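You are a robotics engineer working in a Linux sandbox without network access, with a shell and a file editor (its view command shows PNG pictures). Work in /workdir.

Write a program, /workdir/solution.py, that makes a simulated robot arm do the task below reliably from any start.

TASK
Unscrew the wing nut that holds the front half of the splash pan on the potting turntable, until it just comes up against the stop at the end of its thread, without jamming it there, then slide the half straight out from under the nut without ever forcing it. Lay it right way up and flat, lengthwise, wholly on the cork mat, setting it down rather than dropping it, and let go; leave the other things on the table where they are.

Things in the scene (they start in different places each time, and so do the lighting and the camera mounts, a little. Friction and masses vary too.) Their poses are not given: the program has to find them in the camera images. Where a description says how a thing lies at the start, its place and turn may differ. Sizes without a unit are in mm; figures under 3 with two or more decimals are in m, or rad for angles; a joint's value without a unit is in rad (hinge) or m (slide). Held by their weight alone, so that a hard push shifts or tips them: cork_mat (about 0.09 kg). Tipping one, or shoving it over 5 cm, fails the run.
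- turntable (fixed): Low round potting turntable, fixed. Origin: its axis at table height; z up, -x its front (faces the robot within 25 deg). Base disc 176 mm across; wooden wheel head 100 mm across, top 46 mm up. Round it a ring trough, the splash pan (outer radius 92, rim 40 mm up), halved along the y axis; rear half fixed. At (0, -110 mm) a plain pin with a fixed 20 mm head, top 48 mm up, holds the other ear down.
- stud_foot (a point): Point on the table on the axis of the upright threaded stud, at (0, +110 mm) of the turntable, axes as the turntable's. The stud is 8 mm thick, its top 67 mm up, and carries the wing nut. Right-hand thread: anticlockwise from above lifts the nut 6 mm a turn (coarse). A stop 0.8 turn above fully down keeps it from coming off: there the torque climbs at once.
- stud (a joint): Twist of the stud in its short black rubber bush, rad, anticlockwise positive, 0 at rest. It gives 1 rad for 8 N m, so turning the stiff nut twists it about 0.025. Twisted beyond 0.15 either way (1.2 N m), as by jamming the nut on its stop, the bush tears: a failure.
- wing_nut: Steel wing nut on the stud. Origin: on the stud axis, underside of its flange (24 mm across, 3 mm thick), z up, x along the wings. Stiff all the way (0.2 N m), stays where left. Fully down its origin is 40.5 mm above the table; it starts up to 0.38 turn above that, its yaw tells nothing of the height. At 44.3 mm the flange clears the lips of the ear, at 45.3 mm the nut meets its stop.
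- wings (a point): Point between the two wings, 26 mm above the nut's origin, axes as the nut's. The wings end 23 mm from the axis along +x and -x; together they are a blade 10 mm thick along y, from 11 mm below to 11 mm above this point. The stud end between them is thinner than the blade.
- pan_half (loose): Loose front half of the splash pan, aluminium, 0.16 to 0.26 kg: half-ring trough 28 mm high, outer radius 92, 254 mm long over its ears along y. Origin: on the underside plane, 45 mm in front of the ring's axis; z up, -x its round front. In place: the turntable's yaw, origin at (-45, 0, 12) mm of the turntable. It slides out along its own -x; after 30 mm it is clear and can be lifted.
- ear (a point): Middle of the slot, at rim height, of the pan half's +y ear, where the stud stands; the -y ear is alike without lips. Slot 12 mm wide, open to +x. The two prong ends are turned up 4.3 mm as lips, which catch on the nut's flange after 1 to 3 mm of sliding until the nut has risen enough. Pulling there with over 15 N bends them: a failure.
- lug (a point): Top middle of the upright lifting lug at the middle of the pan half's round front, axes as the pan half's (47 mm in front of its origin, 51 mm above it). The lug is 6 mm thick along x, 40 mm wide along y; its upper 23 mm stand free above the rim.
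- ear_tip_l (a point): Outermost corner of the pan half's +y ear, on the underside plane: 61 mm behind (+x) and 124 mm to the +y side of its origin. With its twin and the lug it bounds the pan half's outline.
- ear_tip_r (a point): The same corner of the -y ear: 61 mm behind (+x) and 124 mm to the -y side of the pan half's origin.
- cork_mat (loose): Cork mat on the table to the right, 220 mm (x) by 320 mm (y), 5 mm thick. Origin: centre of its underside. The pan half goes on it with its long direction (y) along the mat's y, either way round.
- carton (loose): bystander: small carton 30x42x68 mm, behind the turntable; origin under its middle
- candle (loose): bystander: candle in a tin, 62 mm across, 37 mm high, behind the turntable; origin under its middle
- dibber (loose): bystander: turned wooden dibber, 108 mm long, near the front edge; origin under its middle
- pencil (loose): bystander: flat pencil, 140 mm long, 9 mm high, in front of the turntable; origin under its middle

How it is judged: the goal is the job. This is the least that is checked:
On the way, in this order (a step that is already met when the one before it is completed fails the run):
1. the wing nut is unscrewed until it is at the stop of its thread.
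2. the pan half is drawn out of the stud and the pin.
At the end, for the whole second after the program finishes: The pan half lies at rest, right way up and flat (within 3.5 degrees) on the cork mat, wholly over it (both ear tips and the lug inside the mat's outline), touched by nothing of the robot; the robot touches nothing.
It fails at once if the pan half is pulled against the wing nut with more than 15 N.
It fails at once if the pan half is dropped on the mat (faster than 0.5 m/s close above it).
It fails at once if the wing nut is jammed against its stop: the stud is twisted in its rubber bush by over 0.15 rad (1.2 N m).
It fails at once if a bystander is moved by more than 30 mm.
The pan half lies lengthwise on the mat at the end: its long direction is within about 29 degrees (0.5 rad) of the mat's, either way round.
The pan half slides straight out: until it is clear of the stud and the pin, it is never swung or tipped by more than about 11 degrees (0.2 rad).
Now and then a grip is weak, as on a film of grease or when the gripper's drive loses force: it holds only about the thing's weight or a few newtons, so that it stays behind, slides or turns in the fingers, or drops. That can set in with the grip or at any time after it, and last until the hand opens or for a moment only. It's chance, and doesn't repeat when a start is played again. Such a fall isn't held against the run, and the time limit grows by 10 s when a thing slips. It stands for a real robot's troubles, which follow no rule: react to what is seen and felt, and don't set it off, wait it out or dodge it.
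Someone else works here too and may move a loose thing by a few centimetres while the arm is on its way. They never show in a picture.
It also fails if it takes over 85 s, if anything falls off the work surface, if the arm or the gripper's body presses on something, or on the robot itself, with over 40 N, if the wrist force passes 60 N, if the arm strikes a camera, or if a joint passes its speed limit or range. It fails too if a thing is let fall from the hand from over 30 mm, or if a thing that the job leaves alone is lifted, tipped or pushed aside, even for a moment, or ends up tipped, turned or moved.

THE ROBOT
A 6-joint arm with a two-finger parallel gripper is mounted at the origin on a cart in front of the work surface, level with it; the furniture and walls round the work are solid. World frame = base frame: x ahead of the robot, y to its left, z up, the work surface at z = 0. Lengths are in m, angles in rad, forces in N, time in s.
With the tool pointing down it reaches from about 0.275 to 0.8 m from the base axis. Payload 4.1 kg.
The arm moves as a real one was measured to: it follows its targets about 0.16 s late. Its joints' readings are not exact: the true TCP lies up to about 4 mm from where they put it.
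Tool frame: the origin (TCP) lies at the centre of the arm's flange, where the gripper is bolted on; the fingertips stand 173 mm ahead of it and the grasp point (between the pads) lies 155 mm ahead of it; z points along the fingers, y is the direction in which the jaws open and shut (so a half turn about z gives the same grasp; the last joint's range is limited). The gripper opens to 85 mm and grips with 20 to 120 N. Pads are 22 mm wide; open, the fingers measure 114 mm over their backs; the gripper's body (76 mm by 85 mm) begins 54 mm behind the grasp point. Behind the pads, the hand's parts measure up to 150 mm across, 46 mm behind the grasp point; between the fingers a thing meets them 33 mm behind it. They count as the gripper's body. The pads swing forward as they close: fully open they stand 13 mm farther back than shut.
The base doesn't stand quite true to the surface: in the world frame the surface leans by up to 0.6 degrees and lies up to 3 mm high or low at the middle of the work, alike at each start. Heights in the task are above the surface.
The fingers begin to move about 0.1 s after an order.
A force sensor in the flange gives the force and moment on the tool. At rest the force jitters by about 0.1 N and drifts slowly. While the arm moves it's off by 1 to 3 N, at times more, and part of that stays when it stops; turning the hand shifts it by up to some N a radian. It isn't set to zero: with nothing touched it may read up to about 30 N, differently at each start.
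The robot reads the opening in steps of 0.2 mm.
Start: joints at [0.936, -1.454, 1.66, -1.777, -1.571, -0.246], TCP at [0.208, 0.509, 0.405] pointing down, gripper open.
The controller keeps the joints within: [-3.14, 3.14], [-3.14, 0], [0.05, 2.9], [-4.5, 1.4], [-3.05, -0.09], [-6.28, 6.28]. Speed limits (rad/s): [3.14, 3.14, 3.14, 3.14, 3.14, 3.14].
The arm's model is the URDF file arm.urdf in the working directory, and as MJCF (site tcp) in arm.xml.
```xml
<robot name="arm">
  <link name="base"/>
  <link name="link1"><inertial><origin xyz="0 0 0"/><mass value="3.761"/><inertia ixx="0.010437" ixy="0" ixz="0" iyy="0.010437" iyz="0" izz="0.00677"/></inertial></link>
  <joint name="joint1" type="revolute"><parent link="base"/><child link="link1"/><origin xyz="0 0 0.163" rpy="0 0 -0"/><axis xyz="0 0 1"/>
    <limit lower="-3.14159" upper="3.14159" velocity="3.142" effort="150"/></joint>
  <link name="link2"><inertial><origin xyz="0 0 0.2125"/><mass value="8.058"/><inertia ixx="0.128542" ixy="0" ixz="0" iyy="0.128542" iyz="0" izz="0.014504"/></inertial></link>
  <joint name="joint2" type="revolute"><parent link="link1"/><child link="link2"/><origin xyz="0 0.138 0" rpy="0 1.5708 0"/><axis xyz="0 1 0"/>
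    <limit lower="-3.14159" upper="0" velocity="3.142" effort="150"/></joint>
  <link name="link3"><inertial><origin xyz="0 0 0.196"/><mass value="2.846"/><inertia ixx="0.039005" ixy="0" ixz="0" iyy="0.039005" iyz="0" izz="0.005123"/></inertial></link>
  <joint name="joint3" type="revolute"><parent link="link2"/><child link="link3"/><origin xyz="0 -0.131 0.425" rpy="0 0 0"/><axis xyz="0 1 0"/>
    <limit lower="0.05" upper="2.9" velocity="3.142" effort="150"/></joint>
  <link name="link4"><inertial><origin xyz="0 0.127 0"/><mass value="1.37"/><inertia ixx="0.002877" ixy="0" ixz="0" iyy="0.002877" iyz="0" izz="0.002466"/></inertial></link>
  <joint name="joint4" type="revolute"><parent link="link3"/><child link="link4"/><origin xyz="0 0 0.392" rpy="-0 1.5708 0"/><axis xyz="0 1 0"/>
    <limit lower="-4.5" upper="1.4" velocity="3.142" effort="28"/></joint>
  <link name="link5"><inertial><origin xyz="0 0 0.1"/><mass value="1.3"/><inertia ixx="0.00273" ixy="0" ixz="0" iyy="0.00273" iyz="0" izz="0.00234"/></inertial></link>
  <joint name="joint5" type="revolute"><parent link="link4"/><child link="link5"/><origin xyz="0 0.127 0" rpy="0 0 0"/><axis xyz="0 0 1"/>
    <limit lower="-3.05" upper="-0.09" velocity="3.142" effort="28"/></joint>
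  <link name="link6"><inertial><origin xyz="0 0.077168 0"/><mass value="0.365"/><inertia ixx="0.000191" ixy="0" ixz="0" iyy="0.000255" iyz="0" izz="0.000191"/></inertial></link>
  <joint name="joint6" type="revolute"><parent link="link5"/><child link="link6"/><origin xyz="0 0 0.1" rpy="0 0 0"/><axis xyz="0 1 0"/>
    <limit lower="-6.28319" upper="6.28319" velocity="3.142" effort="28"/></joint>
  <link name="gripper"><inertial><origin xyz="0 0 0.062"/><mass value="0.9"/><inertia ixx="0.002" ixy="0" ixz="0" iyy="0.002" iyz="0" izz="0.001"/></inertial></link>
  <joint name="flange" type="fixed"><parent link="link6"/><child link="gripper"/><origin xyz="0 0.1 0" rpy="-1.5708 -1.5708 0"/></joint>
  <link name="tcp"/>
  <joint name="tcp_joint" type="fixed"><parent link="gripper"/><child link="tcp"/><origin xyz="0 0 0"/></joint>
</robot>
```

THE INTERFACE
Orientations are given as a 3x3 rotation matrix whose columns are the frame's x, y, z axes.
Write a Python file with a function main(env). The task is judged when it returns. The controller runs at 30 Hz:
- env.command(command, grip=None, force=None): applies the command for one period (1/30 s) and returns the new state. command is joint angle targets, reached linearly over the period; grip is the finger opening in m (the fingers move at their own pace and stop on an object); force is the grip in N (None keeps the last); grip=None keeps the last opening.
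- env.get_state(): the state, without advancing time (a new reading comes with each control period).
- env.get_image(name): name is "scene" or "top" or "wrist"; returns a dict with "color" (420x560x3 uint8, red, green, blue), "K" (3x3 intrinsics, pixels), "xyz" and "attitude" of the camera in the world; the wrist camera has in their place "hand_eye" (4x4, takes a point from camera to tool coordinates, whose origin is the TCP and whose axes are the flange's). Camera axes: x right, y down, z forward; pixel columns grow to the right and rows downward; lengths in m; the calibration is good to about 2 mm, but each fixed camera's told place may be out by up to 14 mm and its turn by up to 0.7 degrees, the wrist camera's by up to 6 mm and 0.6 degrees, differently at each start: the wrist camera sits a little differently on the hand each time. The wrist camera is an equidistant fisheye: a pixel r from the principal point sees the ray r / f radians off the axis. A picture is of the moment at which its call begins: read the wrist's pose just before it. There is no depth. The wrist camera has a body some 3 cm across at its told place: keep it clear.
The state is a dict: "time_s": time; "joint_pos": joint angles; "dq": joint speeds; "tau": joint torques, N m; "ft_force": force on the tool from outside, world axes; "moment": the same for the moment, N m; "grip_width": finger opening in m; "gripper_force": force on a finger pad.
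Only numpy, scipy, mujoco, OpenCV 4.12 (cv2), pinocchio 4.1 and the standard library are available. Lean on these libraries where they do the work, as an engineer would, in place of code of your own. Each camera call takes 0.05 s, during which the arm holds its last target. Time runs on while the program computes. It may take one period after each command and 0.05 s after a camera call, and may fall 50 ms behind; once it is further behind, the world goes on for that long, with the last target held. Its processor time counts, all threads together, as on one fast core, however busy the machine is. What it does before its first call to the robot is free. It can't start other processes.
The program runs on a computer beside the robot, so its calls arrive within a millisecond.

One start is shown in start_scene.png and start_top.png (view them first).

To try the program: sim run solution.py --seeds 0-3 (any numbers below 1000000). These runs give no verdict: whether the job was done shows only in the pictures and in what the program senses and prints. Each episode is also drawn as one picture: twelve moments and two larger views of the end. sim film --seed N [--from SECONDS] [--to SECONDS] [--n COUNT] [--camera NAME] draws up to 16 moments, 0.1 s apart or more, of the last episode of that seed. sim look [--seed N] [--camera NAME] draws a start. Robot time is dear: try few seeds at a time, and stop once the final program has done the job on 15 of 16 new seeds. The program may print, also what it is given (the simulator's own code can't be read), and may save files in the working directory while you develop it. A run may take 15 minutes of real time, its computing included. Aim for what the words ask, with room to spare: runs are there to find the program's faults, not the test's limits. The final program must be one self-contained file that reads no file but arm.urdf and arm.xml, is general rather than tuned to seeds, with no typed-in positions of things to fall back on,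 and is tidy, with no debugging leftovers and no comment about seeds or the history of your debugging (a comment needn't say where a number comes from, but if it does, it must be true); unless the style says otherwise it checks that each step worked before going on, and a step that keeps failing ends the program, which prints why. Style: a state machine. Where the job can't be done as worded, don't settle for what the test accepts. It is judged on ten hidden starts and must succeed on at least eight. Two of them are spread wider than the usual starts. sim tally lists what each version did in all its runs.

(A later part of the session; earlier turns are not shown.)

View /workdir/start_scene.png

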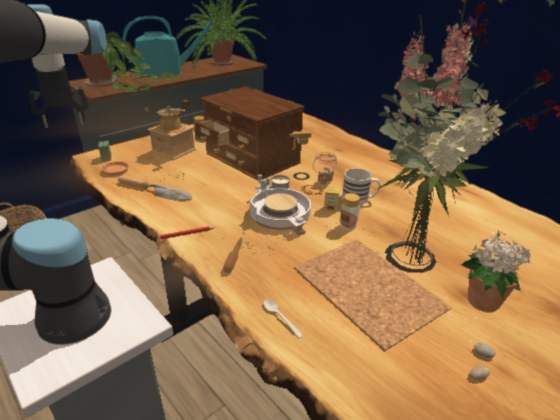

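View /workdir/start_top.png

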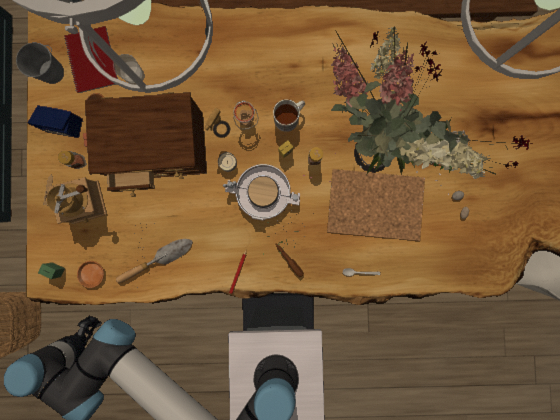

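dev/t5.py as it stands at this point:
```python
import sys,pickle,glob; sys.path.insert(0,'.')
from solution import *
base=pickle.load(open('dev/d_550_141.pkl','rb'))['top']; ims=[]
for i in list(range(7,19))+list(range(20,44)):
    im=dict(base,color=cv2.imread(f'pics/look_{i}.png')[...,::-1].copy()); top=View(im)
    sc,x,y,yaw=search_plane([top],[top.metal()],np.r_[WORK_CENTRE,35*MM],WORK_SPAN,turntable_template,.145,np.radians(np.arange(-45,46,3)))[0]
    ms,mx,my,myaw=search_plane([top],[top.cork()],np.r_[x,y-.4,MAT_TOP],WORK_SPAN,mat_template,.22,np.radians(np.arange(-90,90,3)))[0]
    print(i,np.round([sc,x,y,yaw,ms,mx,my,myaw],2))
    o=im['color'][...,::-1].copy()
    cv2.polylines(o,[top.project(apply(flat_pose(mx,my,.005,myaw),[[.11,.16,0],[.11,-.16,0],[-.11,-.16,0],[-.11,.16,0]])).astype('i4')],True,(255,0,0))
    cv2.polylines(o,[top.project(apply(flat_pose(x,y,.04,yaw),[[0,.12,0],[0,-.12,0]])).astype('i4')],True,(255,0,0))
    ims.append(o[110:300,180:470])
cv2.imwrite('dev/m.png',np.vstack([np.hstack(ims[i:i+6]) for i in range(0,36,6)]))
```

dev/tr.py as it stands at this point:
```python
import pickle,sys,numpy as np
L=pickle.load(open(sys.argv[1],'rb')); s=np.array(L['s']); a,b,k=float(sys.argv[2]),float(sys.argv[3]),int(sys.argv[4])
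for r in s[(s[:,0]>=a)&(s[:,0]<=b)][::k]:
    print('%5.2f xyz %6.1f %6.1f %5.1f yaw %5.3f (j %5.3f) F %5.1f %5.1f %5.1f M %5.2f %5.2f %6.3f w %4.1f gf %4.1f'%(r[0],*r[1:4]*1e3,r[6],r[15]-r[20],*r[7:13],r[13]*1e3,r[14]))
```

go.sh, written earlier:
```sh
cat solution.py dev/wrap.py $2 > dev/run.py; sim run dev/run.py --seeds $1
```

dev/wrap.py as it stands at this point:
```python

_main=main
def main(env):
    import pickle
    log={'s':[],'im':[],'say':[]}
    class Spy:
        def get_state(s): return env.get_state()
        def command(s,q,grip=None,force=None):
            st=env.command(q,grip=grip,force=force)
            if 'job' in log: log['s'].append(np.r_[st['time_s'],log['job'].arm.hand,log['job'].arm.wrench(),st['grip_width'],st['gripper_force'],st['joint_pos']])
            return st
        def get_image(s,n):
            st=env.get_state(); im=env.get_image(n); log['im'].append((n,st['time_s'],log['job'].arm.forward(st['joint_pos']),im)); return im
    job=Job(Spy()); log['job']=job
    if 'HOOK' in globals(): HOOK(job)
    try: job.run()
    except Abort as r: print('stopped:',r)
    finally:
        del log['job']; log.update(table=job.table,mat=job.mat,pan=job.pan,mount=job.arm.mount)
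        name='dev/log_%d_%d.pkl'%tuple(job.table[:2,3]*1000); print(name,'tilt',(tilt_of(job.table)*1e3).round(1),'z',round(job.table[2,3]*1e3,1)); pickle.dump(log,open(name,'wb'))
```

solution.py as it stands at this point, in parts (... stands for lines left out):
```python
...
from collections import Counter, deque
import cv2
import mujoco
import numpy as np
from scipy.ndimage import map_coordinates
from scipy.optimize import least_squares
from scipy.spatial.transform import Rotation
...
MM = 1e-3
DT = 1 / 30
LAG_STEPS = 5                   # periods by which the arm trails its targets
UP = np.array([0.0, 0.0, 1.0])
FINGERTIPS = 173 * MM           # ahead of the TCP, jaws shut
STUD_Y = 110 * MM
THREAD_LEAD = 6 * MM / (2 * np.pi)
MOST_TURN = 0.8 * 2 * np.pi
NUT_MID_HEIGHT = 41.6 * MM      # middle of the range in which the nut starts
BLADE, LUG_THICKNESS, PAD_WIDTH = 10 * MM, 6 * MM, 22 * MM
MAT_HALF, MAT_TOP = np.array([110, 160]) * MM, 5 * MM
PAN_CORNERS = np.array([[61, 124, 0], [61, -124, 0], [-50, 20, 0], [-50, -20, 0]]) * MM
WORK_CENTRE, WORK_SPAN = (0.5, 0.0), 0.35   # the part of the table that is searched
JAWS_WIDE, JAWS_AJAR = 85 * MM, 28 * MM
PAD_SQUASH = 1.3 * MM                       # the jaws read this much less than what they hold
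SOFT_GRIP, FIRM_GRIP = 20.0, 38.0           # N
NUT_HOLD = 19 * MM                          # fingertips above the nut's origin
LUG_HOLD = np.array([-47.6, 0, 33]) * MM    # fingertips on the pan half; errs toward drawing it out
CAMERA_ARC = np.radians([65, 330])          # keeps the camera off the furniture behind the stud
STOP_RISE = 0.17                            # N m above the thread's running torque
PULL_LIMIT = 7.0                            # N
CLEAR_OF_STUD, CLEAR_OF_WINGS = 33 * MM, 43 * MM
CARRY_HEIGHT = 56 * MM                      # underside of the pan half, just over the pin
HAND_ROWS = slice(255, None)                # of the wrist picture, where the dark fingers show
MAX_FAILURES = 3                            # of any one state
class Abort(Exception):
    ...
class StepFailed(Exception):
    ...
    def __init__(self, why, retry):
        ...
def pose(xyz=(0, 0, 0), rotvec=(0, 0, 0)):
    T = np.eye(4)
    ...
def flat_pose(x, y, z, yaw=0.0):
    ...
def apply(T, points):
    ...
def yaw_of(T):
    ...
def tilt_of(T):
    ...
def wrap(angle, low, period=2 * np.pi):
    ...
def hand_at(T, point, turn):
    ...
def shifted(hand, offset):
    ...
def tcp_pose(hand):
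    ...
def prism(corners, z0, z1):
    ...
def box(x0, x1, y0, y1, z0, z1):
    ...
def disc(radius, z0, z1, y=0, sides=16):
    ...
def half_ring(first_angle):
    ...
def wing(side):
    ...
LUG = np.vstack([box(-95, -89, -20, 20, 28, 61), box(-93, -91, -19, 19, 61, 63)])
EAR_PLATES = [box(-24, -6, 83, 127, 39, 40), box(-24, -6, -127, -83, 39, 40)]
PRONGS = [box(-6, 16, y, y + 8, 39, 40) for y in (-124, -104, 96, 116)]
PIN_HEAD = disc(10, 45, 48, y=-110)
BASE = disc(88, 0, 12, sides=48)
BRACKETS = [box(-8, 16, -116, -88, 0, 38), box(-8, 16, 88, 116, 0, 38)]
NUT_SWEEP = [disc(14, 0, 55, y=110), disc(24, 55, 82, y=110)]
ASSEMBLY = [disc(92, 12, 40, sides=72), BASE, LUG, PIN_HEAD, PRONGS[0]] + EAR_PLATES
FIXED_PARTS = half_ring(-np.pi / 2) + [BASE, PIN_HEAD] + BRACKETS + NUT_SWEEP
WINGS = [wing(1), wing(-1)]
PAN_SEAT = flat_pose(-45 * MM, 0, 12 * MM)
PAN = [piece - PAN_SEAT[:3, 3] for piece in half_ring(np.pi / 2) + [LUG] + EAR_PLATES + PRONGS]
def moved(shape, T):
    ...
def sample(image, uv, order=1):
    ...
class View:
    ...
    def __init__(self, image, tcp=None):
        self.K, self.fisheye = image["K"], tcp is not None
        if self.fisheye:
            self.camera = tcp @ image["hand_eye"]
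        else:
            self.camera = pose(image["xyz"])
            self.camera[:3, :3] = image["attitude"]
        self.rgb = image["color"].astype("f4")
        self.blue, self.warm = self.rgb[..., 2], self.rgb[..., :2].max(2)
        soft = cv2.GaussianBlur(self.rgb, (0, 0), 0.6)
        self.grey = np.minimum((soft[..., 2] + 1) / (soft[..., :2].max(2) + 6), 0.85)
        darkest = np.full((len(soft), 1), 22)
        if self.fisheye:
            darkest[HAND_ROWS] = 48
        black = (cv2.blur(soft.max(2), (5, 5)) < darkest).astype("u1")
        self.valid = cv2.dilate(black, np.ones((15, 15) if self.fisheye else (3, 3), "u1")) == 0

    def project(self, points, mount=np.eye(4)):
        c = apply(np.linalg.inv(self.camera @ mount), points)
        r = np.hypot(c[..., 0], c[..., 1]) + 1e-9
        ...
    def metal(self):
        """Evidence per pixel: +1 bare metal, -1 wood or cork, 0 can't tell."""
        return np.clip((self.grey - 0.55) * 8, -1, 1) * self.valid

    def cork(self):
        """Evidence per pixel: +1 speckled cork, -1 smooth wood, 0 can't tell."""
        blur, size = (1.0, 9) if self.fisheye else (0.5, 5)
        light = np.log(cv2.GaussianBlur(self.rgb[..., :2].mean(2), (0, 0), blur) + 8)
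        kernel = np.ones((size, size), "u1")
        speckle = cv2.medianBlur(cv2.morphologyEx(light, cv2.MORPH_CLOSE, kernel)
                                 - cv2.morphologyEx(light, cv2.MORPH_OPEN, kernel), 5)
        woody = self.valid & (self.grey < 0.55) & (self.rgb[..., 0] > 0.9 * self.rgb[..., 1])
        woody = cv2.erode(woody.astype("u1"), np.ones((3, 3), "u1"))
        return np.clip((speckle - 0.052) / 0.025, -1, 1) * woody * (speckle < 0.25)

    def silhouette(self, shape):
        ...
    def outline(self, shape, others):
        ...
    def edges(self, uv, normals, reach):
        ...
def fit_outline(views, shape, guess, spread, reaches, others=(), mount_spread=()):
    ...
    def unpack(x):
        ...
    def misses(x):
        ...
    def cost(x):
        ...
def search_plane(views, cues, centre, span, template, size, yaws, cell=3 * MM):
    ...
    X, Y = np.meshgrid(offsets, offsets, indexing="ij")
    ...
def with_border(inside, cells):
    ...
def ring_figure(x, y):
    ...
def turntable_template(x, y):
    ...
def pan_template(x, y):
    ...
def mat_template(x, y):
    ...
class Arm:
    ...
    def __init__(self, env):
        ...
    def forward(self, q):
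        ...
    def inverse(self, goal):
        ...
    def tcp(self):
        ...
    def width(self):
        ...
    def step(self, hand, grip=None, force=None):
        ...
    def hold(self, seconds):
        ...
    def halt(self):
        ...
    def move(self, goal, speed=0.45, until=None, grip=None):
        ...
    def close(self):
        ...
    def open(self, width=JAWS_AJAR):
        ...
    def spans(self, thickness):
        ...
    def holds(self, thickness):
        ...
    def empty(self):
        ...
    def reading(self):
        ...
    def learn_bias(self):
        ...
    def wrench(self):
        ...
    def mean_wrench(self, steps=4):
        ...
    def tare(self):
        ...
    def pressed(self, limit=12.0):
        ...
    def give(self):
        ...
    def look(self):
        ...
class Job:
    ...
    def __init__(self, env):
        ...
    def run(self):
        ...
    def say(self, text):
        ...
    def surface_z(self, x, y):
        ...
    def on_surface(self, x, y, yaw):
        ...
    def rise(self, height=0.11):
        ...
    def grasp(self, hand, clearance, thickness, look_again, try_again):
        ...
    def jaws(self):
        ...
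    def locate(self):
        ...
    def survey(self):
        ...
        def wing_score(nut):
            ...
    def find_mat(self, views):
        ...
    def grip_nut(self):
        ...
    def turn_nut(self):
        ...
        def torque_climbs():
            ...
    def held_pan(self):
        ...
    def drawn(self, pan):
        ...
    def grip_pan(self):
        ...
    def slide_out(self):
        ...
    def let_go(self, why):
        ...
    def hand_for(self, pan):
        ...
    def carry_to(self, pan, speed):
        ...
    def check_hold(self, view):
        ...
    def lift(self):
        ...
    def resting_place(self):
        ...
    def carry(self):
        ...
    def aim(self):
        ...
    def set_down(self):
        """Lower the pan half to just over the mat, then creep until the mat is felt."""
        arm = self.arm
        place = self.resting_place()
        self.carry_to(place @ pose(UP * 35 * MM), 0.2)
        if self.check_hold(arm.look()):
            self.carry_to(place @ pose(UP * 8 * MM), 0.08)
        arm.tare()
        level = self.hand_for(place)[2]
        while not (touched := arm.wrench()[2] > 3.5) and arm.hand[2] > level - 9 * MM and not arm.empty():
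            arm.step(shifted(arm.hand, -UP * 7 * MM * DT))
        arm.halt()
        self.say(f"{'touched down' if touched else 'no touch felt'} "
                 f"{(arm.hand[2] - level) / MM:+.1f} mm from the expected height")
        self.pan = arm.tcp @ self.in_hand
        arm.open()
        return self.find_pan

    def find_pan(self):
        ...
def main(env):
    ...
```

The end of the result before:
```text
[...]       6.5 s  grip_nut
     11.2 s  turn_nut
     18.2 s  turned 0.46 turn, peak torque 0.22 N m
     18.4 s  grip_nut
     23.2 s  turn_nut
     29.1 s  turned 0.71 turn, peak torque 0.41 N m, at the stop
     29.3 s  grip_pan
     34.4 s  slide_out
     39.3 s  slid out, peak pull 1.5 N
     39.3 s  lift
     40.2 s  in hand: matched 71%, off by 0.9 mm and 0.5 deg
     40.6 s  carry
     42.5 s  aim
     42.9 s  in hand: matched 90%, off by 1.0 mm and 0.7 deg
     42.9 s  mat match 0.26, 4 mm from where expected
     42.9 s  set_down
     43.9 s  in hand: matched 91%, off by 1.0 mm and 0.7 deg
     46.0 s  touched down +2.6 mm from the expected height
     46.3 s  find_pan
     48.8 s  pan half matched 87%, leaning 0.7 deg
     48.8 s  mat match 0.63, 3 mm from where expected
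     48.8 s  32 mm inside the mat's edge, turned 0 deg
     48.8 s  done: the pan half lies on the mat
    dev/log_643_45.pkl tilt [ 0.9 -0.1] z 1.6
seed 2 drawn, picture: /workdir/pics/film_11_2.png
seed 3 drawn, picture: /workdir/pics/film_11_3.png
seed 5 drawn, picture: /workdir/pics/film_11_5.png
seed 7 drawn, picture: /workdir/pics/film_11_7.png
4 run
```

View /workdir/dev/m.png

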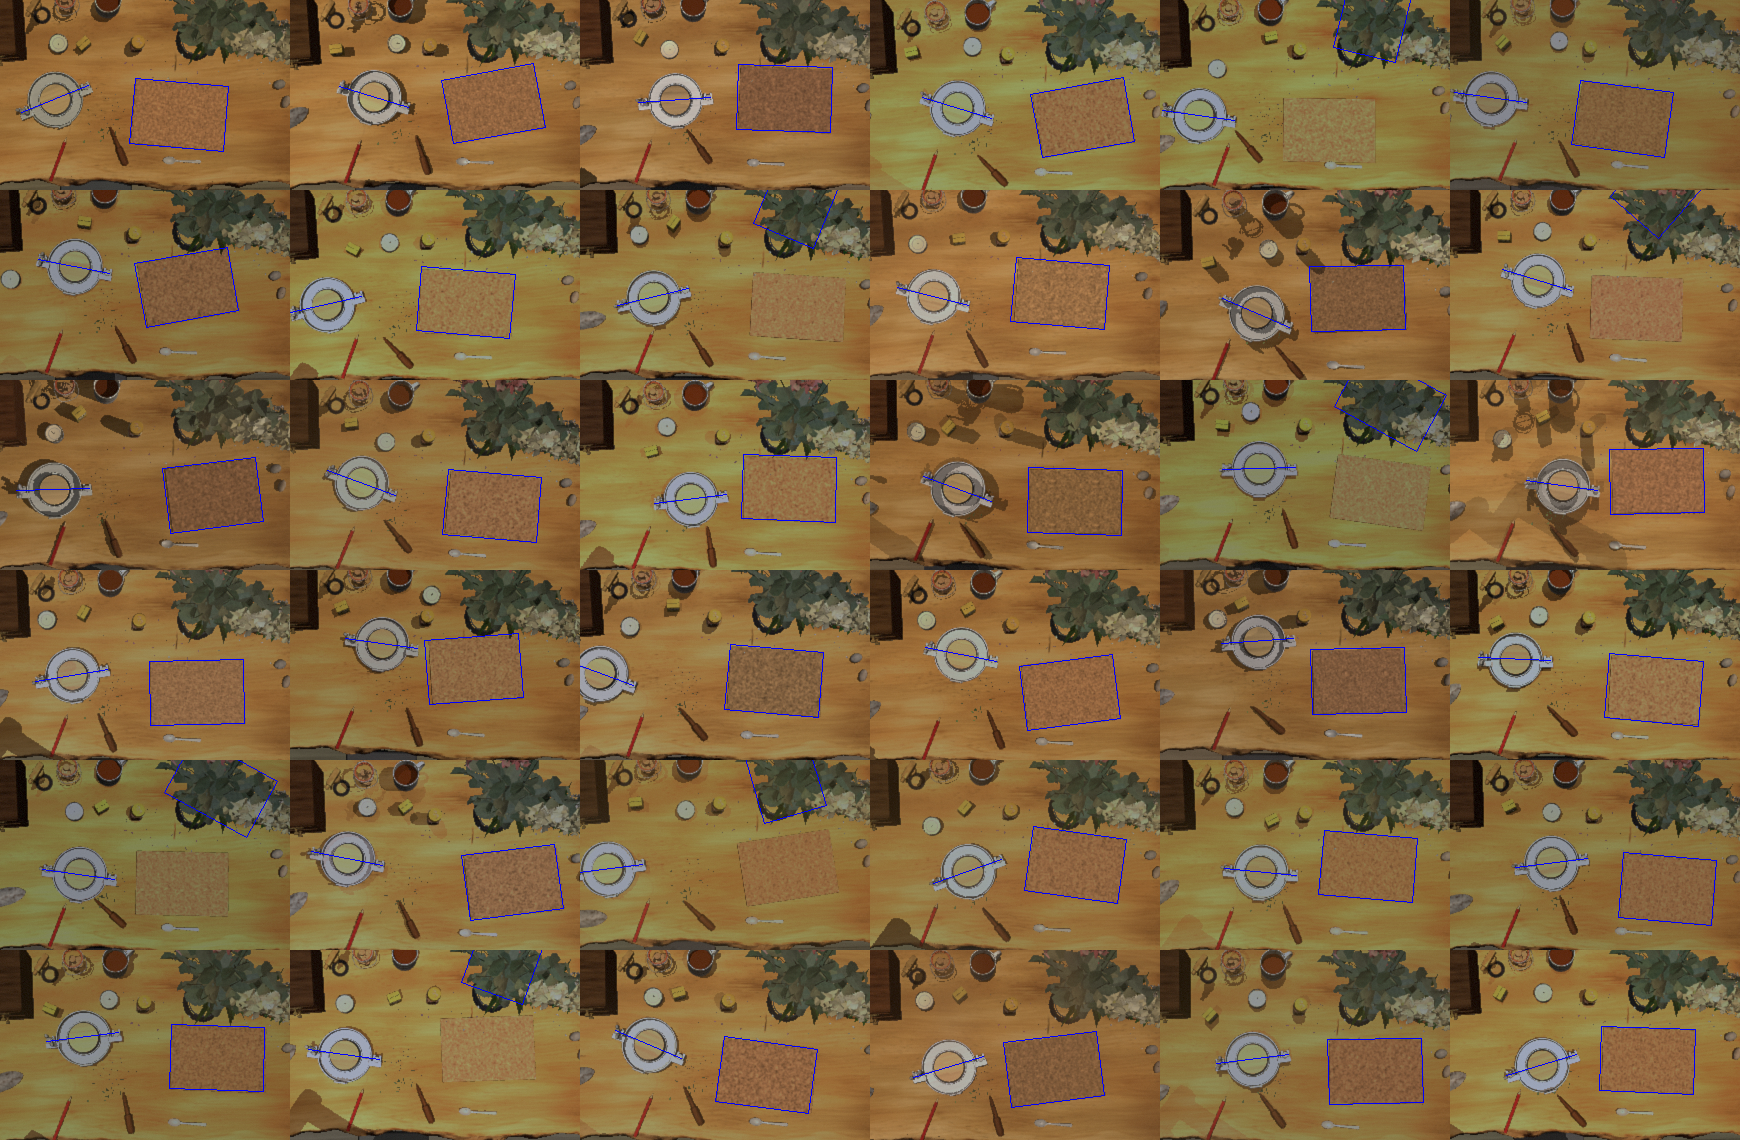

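```bash
cd /workdir; wc -l solution.py; cat > dev/t6.py <<'E'
import sys,pickle,glob; sys.path.insert(0,'.')
from solution import *
def sp(l,s=.5,k=5):
    l=cv2.GaussianBlur(l,(0,0),s); e=np.ones((k,k),'u1')
    return cv2.medianBlur(cv2.morphologyEx(l,cv2.MORPH_CLOSE,e)-cv2.morphologyEx(l,cv2.MORPH_OPEN,e),5)
cm=lambda g:cv2.applyColorMap(np.clip(g*255,0,255).astype('u1'),cv2.COLORMAP_TURBO)
rows=[]
for i in (11,24,32,34,39,17,20):
    c=cv2.imread(f'pics/look_{i}.png')[...,::-1].astype('f4')
    ims=[c[...,::-1].astype('u1')]+[cm(6*sp(np.log(c[...,k]+8))) for k in range(3)]+[cm(6*sp(np.log(c[...,1]+8)+np.log(c[...,2]+8))/2),cm((c[...,2]+1)/(c[...,:2].max(2)+6))]
    rows.append(np.hstack([o[110:300,180:470] for o in ims]))
cv2.imwrite('dev/m.png',np.vstack(rows))
E
python3 dev/t6.py
```

View /workdir/dev/m.png

```text
839 solution.py
```

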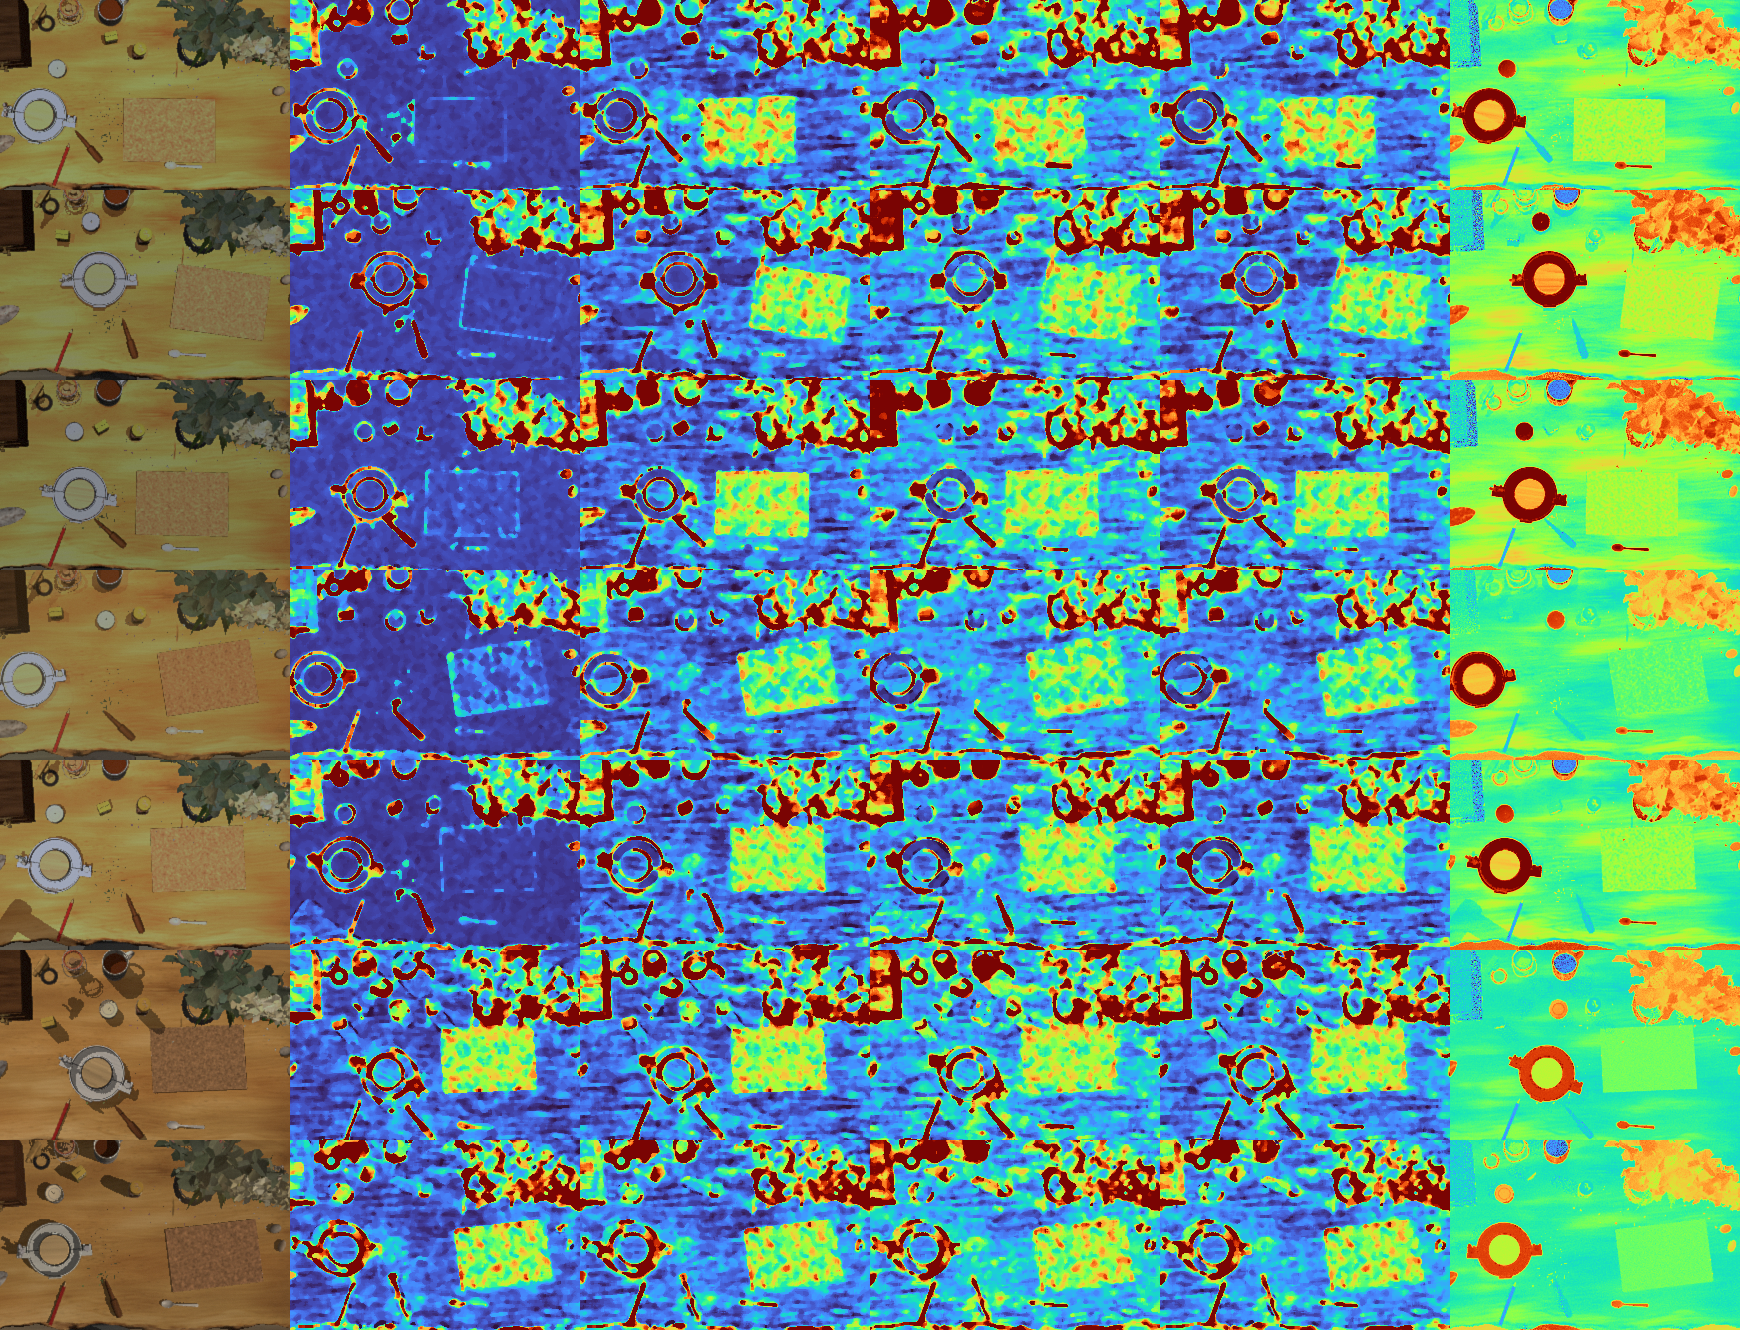

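```bash
cd /workdir; python3 - <<'E'
s=open('solution.py').read()
def rep(a,b):
    global s
    assert s.count(a)==1,a
    s=s.replace(a,b)
rep('''"u1")) == 0

    def project''','''"u1")) == 0
        # Metal is greyer than this; the wood, which fills much of any picture, is not.
        self.greyest_wood = np.clip(np.percentile(self.grey[self.valid], 25) + 0.22, 0.55, 0.72)

    def project''')
rep("(self.grey - 0.55) * 8","(self.grey - self.greyest_wood) * 8")
rep("(self.grey < 0.55) & (self","(self.grey < self.greyest_wood) & (self")
rep("light = np.log(cv2.GaussianBlur(self.rgb[..., :2].mean(2), (0, 0), blur) + 8)","light = np.log(cv2.GaussianBlur(self.rgb[..., 1], (0, 0), blur) + 8)    # green: red can saturate")
rep("(speckle - 0.052)","(speckle - 0.06)")
rep('''        place = self.resting_place()
        self.carry_to(place @ pose(UP * 35 * MM), 0.2)
        if self.check_hold(arm.look()):
            self.carry_to(place @ pose(UP * 8 * MM), 0.08)
''','''        self.carry_to(self.resting_place() @ pose(UP * 35 * MM), 0.2)
        view = arm.look()
        hold_is_known = self.check_hold(view)
        self.find_mat([view])
        place = self.resting_place()
        self.carry_to(place @ pose(UP * (10 if hold_is_known else 35) * MM), 0.08)
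''')
open('solution.py','w').write(s)
s=open('dev/wrap.py').read().replace("name='dev/log_%d_%d.pkl'%tuple(job.table[:2,3]*1000);","job.table=np.eye(4) if job.table is None else job.table; name='dev/log_%d_%d.pkl'%tuple(job.table[:2,3]*1000);")
open('dev/wrap.py','w').write(s)
E
python3 dev/t5.py | awk '{printf "%s   ", $0; if (NR%2==0) print ""}'; bash dev/go.sh 5,24,28,27
```

```text
7 [ 0.8   0.55  0.14  0.37  0.76  0.49 -0.28 -0.1 ]   8 [ 0.78  0.56  0.04 -0.31  0.65  0.53 -0.36  0.16]   
9 [ 0.8   0.55  0.01  0.05  0.67  0.55 -0.36 -0.05]   10 [ 0.74  0.52  0.04 -0.31  0.82  0.48 -0.39  0.16]   
11 [ 0.71  0.5   0.2  -0.16  0.67  0.44 -0.24  0.  ]   12 [ 0.75  0.56  0.19 -0.16  0.61  0.48 -0.25 -0.16]   
13 [ 0.7   0.63  0.08 -0.21  0.76  0.55 -0.3   0.16]   14 [ 0.73  0.5   0.2   0.21  0.77  0.5  -0.26 -0.05]   
15 [ 0.71  0.52  0.08  0.21  0.64  0.48 -0.41 -0.1 ]   16 [ 0.77  0.53  0.11 -0.26  0.65  0.53 -0.32 -0.1 ]   
17 [ 0.79  0.47  0.01 -0.42  0.69  0.51 -0.34  0.  ]   18 [ 0.73  0.58  0.03 -0.31  0.55  0.48 -0.3  -0.05]   
20 [ 0.8   0.52  0.15  0.    0.63  0.49 -0.39  0.1 ]   21 [ 0.7   0.54  0.09 -0.37  0.8   0.45 -0.36 -0.1 ]   
22 [ 0.71  0.48 -0.04  0.1   0.79  0.51 -0.38 -0.05]   23 [ 0.8   0.52  0.03 -0.37  0.69  0.47 -0.36 -0.05]   
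24 [ 0.71  0.58 -0.01  0.    0.6   0.5  -0.42 -0.16]   25 [ 0.79  0.53 -0.05 -0.16  0.66  0.54 -0.37  0.  ]   
26 [ 0.73  0.53  0.09  0.16  0.53  0.46 -0.34  0.  ]   27 [ 0.74  0.64  0.02 -0.16  0.71  0.55 -0.3   0.05]   
28 [ 0.71  0.54  0.26 -0.37  0.77  0.5  -0.33 -0.1 ]   29 [ 0.76  0.6   0.02 -0.21  0.7   0.46 -0.35  0.1 ]   
30 [ 0.8   0.64 -0.    0.05  0.64  0.5  -0.34  0.  ]   31 [ 0.77  0.58  0.11 -0.05  0.8   0.47 -0.36 -0.1 ]   
32 [ 0.71  0.5   0.06 -0.16  0.69  0.46 -0.28 -0.05]   33 [ 0.71  0.55  0.14 -0.21  0.64  0.46 -0.42  0.1 ]   
34 [ 0.71  0.52  0.23  0.1   0.47  0.51 -0.37  0.16]   35 [ 0.75  0.51  0.    0.31  0.64  0.52 -0.37 -0.16]   
36 [ 0.79  0.51 -0.01 -0.1   0.59  0.52 -0.38 -0.1 ]   37 [ 0.72  0.54 -0.01  0.1   0.61  0.44 -0.41 -0.1 ]   
38 [ 0.72  0.59  0.05  0.1   0.69  0.51 -0.41 -0.05]   39 [ 0.75  0.53  0.14 -0.16  0.69  0.55 -0.34  0.  ]   
40 [ 0.75  0.57  0.1  -0.42  0.77  0.46 -0.3  -0.1 ]   41 [ 0.79  0.49  0.06  0.26  0.52  0.48 -0.29  0.1 ]   
42 [ 0.73  0.52  0.02  0.1   0.6   0.47 -0.4  -0.05]   43 [ 0.77  0.5   0.02  0.26  0.63  0.5  -0.34 -0.1 ]   
seed 5: ran (48.73 s, 0.69 s of it while the program computed)
  peaks (forces smoothed over 0.04 s; joint_speed as a share of its limit): {'wrist_N': 8.99, 'joint_speed': 0.71}
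  printed:
      0.0 s  locate
      0.0 s  match: turntable 0.70, mat 0.66
      0.0 s  survey
      6.0 s  outline matched: turntable 98%, wings 91%
      6.0 s  grip_nut
     10.5 s  turn_nut
     16.3 s  turned 0.40 turn, peak torque 0.26 N m
     16.6 s  grip_nut
     21.4 s  turn_nut
     26.9 s  turned 0.64 turn, peak torque 0.42 N m, at the stop
     27.2 s  grip_pan
     32.2 s  slide_out
     37.1 s  slid out, peak pull 1.6 N
     37.1 s  lift
     37.9 s  in hand: matched 68%, off by 0.8 mm and 0.5 deg
     38.4 s  carry
     40.6 s  aim
     40.9 s  in hand: matched 91%, off by 1.3 mm and 0.2 deg
     40.9 s  mat match 0.25, 7 mm from where expected
     40.9 s  set_down
     41.9 s  in hand: matched 90%, off by 1.1 mm and 0.4 deg
     41.9 s  mat match 0.29, 3 mm from where expected
     44.3 s  touched down +2.5 mm from the expected height
     44.6 s  find_pan
     47.2 s  pan half matched 83%, leaning 0.8 deg
     47.2 s  mat match 0.56, 3 mm from where expected
     47.2 s  36 mm inside the mat's edge, turned 0 deg
     47.2 s  done: the pan half lies on the mat
    dev/log_531_192.pkl tilt [0.5 0.9] z -0.4
seed 24: ran (40.63 s, 0.7 s of it while the program computed)
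  peaks (forces smoothed over 0.04 s; joint_speed as a share of its limit): {'wrist_N': 6.34, 'joint_speed': 0.72}; upsets: ['cork_mat was moved 35 mm at 31.6 s']
  printed:
      0.0 s  locate
      0.0 s  match: turntable 0.70, mat 0.60
      0.0 s  survey
      6.5 s  outline matched: turntable 92%, wings 91%
      6.5 s  grip_nut
     11.9 s  turn_nut
     18.6 s  turned 0.45 turn, peak torque 0.49 N m, at the stop
     18.8 s  grip_pan
     24.2 s  slide_out
     29.1 s  slid out, peak pull 1.8 N
     29.1 s  lift
     30.0 s  in hand: matched 71%, off by 1.2 mm and 0.5 deg
     30.4 s  carry
     32.3 s  aim
     32.6 s  in hand: matched 90%, off by 0.8 mm and 0.7 deg
     32.6 s  mat match 0.24, 39 mm from where expected
     32.6 s  set_down
     33.8 s  in hand: matched 90%, off by 0.8 mm and 0.7 deg
     33.8 s  mat match 0.38, 3 mm from where expected
     36.2 s  touched down +2.8 mm from the expected height
     36.5 s  find_pan
     39.1 s  pan half matched 88%, leaning 1.1 deg
     39.1 s  mat match 0.65, 3 mm from where expected
     39.1 s  34 mm inside the mat's edge, turned 2 deg
     39.1 s  done: the pan half lies on the mat
    dev/log_603_-1.pkl tilt [ 0.3 -1.5] z 0.5
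seed 28: ran (40.19 s, 0.91 s of it while the program computed)
  peaks (forces smoothed over 0.04 s; joint_speed as a share of its limit): {'wrist_N': 28.7, 'joint_speed': 0.7}
  printed:
      0.0 s  locate
      0.0 s  match: turntable 0.70, mat 0.77
      0.0 s  survey
      6.0 s  outline matched: turntable 95%, wings 86%
      6.0 s  grip_nut
      9.9 s  grip_nut failed: the fingers ran into something
      9.9 s  survey
     15.7 s  outline matched: turntable 98%, wings 87%
     15.7 s  grip_nut
     19.6 s  grip_nut failed: the fingers ran into something
     19.6 s  survey
     25.3 s  outline matched: turntable 98%, wings 89%
     25.3 s  grip_nut
     29.2 s  grip_nut failed: the fingers ran into something
     29.2 s  survey
     34.9 s  outline matched: turntable 98%, wings 87%
     34.9 s  grip_nut
     38.9 s  grip_nut failed: the fingers ran into something
    stopped: grip_nut keeps failing: the fingers ran into something
    dev/log_569_231.pkl tilt [2.6 1.1] z -0.1
seed 27: ran (44.98 s, 0.68 s of it while the program computed)
  peaks (forces smoothed over 0.04 s; joint_speed as a share of its limit): {'wrist_N': 6.66, 'joint_speed': 0.73}; upsets: ['cork_mat was moved 32 mm at 35.9 s']
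  printed:
      0.0 s  locate
      0.0 s  match: turntable 0.73, mat 0.71
      0.0 s  survey
      6.6 s  outline matched: turntable 98%, wings 89%
      6.6 s  grip_nut
     10.5 s  turn_nut
     14.3 s  turned 0.26 turn, peak torque 0.23 N m
     14.5 s  grip_nut
     19.3 s  turn_nut
     23.9 s  turned 0.48 turn, peak torque 0.44 N m, at the stop
     24.1 s  grip_pan
     29.0 s  slide_out
     33.9 s  slid out, peak pull 1.5 N
     33.9 s  lift
     34.8 s  in hand: matched 67%, off by 0.9 mm and 0.6 deg
     35.2 s  carry
     36.8 s  aim
     37.1 s  in hand: matched 86%, off by 1.0 mm and 0.6 deg
     37.1 s  mat match 0.30, 35 mm from where expected
     37.1 s  set_down
     38.0 s  in hand: matched 90%, off by 1.0 mm and 0.6 deg
     38.0 s  mat match 0.37, 3 mm from where expected
     40.5 s  touched down +1.6 mm from the expected height
     40.8 s  find_pan
     43.4 s  pan half matched 89%, leaning 0.6 deg
     43.4 s  mat match 0.67, 0 mm from where expected
     43.4 s  36 mm inside the mat's edge, turned 0 deg
     43.4 s  done: the pan half lies on the mat
    dev/log_653_-3.pkl tilt [-0.6  1.2] z 0.4
seed 5 drawn, picture: /workdir/pics/film_15_5.png
seed 24 drawn, picture: /workdir/pics/film_15_24.png
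seed 27 drawn, picture: /workdir/pics/film_15_27.png
seed 28 drawn, picture: /workdir/pics/film_15_28.png
4 run
```

```bash
cd /workdir; python3 dev/tr.py dev/log_569_231.pkl 8.2 9.9 2; sim film --seed 28 --from 8.2 --to 9.6 --n 4 --camera wrist
```

View /workdir/pics/film_15_28.png

```text
 8.21 xyz  610.1  333.7 120.0 yaw 2.545 (j 2.645) F  -1.0  -0.0  -0.0 M  0.01 -0.02  0.024 w 28.0 gf  0.0
 8.28 xyz  610.5  334.0 120.0 yaw 2.530 (j 2.598) F  -0.7   0.2   0.2 M  0.01 -0.02  0.032 w 28.0 gf  0.0
 8.34 xyz  610.5  334.0 119.4 yaw 2.529 (j 2.566) F  -0.4   0.2   0.0 M  0.01 -0.01  0.015 w 28.0 gf  0.0
 8.41 xyz  610.5  334.0 115.2 yaw 2.529 (j 2.546) F  -0.8   0.7   0.3 M -0.00 -0.01  0.029 w 28.0 gf  0.0
 8.47 xyz  610.5  334.0 108.0 yaw 2.529 (j 2.537) F   0.2  -0.9   0.6 M  0.03  0.01  0.012 w 28.0 gf  0.0
 8.54 xyz  610.5  334.0 100.2 yaw 2.529 (j 2.532) F  -0.7  -0.7   0.7 M  0.01  0.00  0.027 w 28.0 gf  0.0
 8.61 xyz  610.5  334.0  94.3 yaw 2.529 (j 2.530) F   0.4   0.1   0.2 M -0.01  0.02 -0.000 w 28.0 gf  0.0
 8.68 xyz  610.5  334.0  92.1 yaw 2.529 (j 2.529) F  -0.3  -0.3   0.8 M  0.02  0.02  0.012 w 28.0 gf  0.0
 8.74 xyz  610.5  334.0  92.1 yaw 2.529 (j 2.529) F   0.1  -0.7  -0.1 M  0.01  0.02  0.008 w 28.0 gf  0.0
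 8.81 xyz  610.5  334.0  92.1 yaw 2.529 (j 2.529) F  -0.5  -0.4   0.4 M  0.03 -0.01  0.016 w 28.0 gf  0.0
 8.88 xyz  610.5  334.0  92.1 yaw 2.529 (j 2.528) F  -1.2  -2.1   3.9 M -0.34  0.00 -0.047 w 28.0 gf  0.0
 8.94 xyz  610.5  334.0  92.1 yaw 2.529 (j 2.528) F  -1.7  -3.3   5.5 M -0.45  0.02 -0.053 w 28.0 gf  0.0
 9.01 xyz  610.5  334.0  92.1 yaw 2.529 (j 2.528) F  -1.7  -3.4   5.9 M -0.47  0.03 -0.052 w 28.0 gf  0.0
 9.07 xyz  610.5  334.0  91.6 yaw 2.529 (j 2.528) F   0.2  -0.0   0.2 M -0.02  0.00 -0.001 w 28.0 gf  0.0
 9.14 xyz  610.5  334.0  90.1 yaw 2.529 (j 2.528) F  -0.0  -0.4   0.7 M -0.08 -0.03 -0.024 w 28.0 gf  0.0
 9.21 xyz  610.5  334.0  87.7 yaw 2.529 (j 2.528) F  -0.1  -2.2   3.4 M -0.27 -0.03 -0.052 w 28.0 gf  0.0
 9.28 xyz  610.5  334.0  84.6 yaw 2.529 (j 2.528) F  -1.1  -6.2   9.3 M -0.78 -0.06 -0.136 w 28.0 gf  0.0
 9.34 xyz  610.5  334.0  90.1 yaw 2.529 (j 2.527) F  -6.4 -11.4  23.2 M -1.35  0.44 -0.131 w 28.0 gf  0.0
 9.41 xyz  610.5  334.0  90.1 yaw 2.529 (j 2.527) F   3.9  -5.7  13.7 M -0.64 -1.28 -0.371 w 28.0 gf  0.0
 9.47 xyz  610.5  334.0  90.1 yaw 2.529 (j 2.527) F   3.9  -5.2   8.3 M -0.63 -1.12 -0.315 w 28.0 gf  0.0
 9.54 xyz  610.5  334.0  90.1 yaw 2.529 (j 2.527) F   2.6  -4.8   6.7 M -0.74 -0.75 -0.272 w 28.0 gf  0.0
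 9.61 xyz  610.5  334.0  90.5 yaw 2.529 (j 2.527) F   2.4  -5.0   6.1 M -0.78 -0.57 -0.256 w 28.0 gf  0.0
 9.68 xyz  610.5  334.0  93.5 yaw 2.529 (j 2.527) F   2.9  -4.6   5.2 M -0.77 -0.59 -0.258 w 28.0 gf  0.0
 9.74 xyz  610.5  334.0  98.6 yaw 2.529 (j 2.528) F   3.4  -2.0  -1.0 M -0.53 -0.59 -0.198 w 28.0 gf  0.0
 9.81 xyz  610.5  334.0 104.2 yaw 2.529 (j 2.528) F   0.7   3.0  -6.9 M  0.40 -0.01  0.060 w 28.0 gf  0.0
 9.88 xyz  610.5  334.0 108.4 yaw 2.529 (j 2.528) F   0.7   3.8  -5.4 M  0.47 -0.03  0.068 w 28.0 gf  0.0
picture: /workdir/pics/part_0_28.png
```

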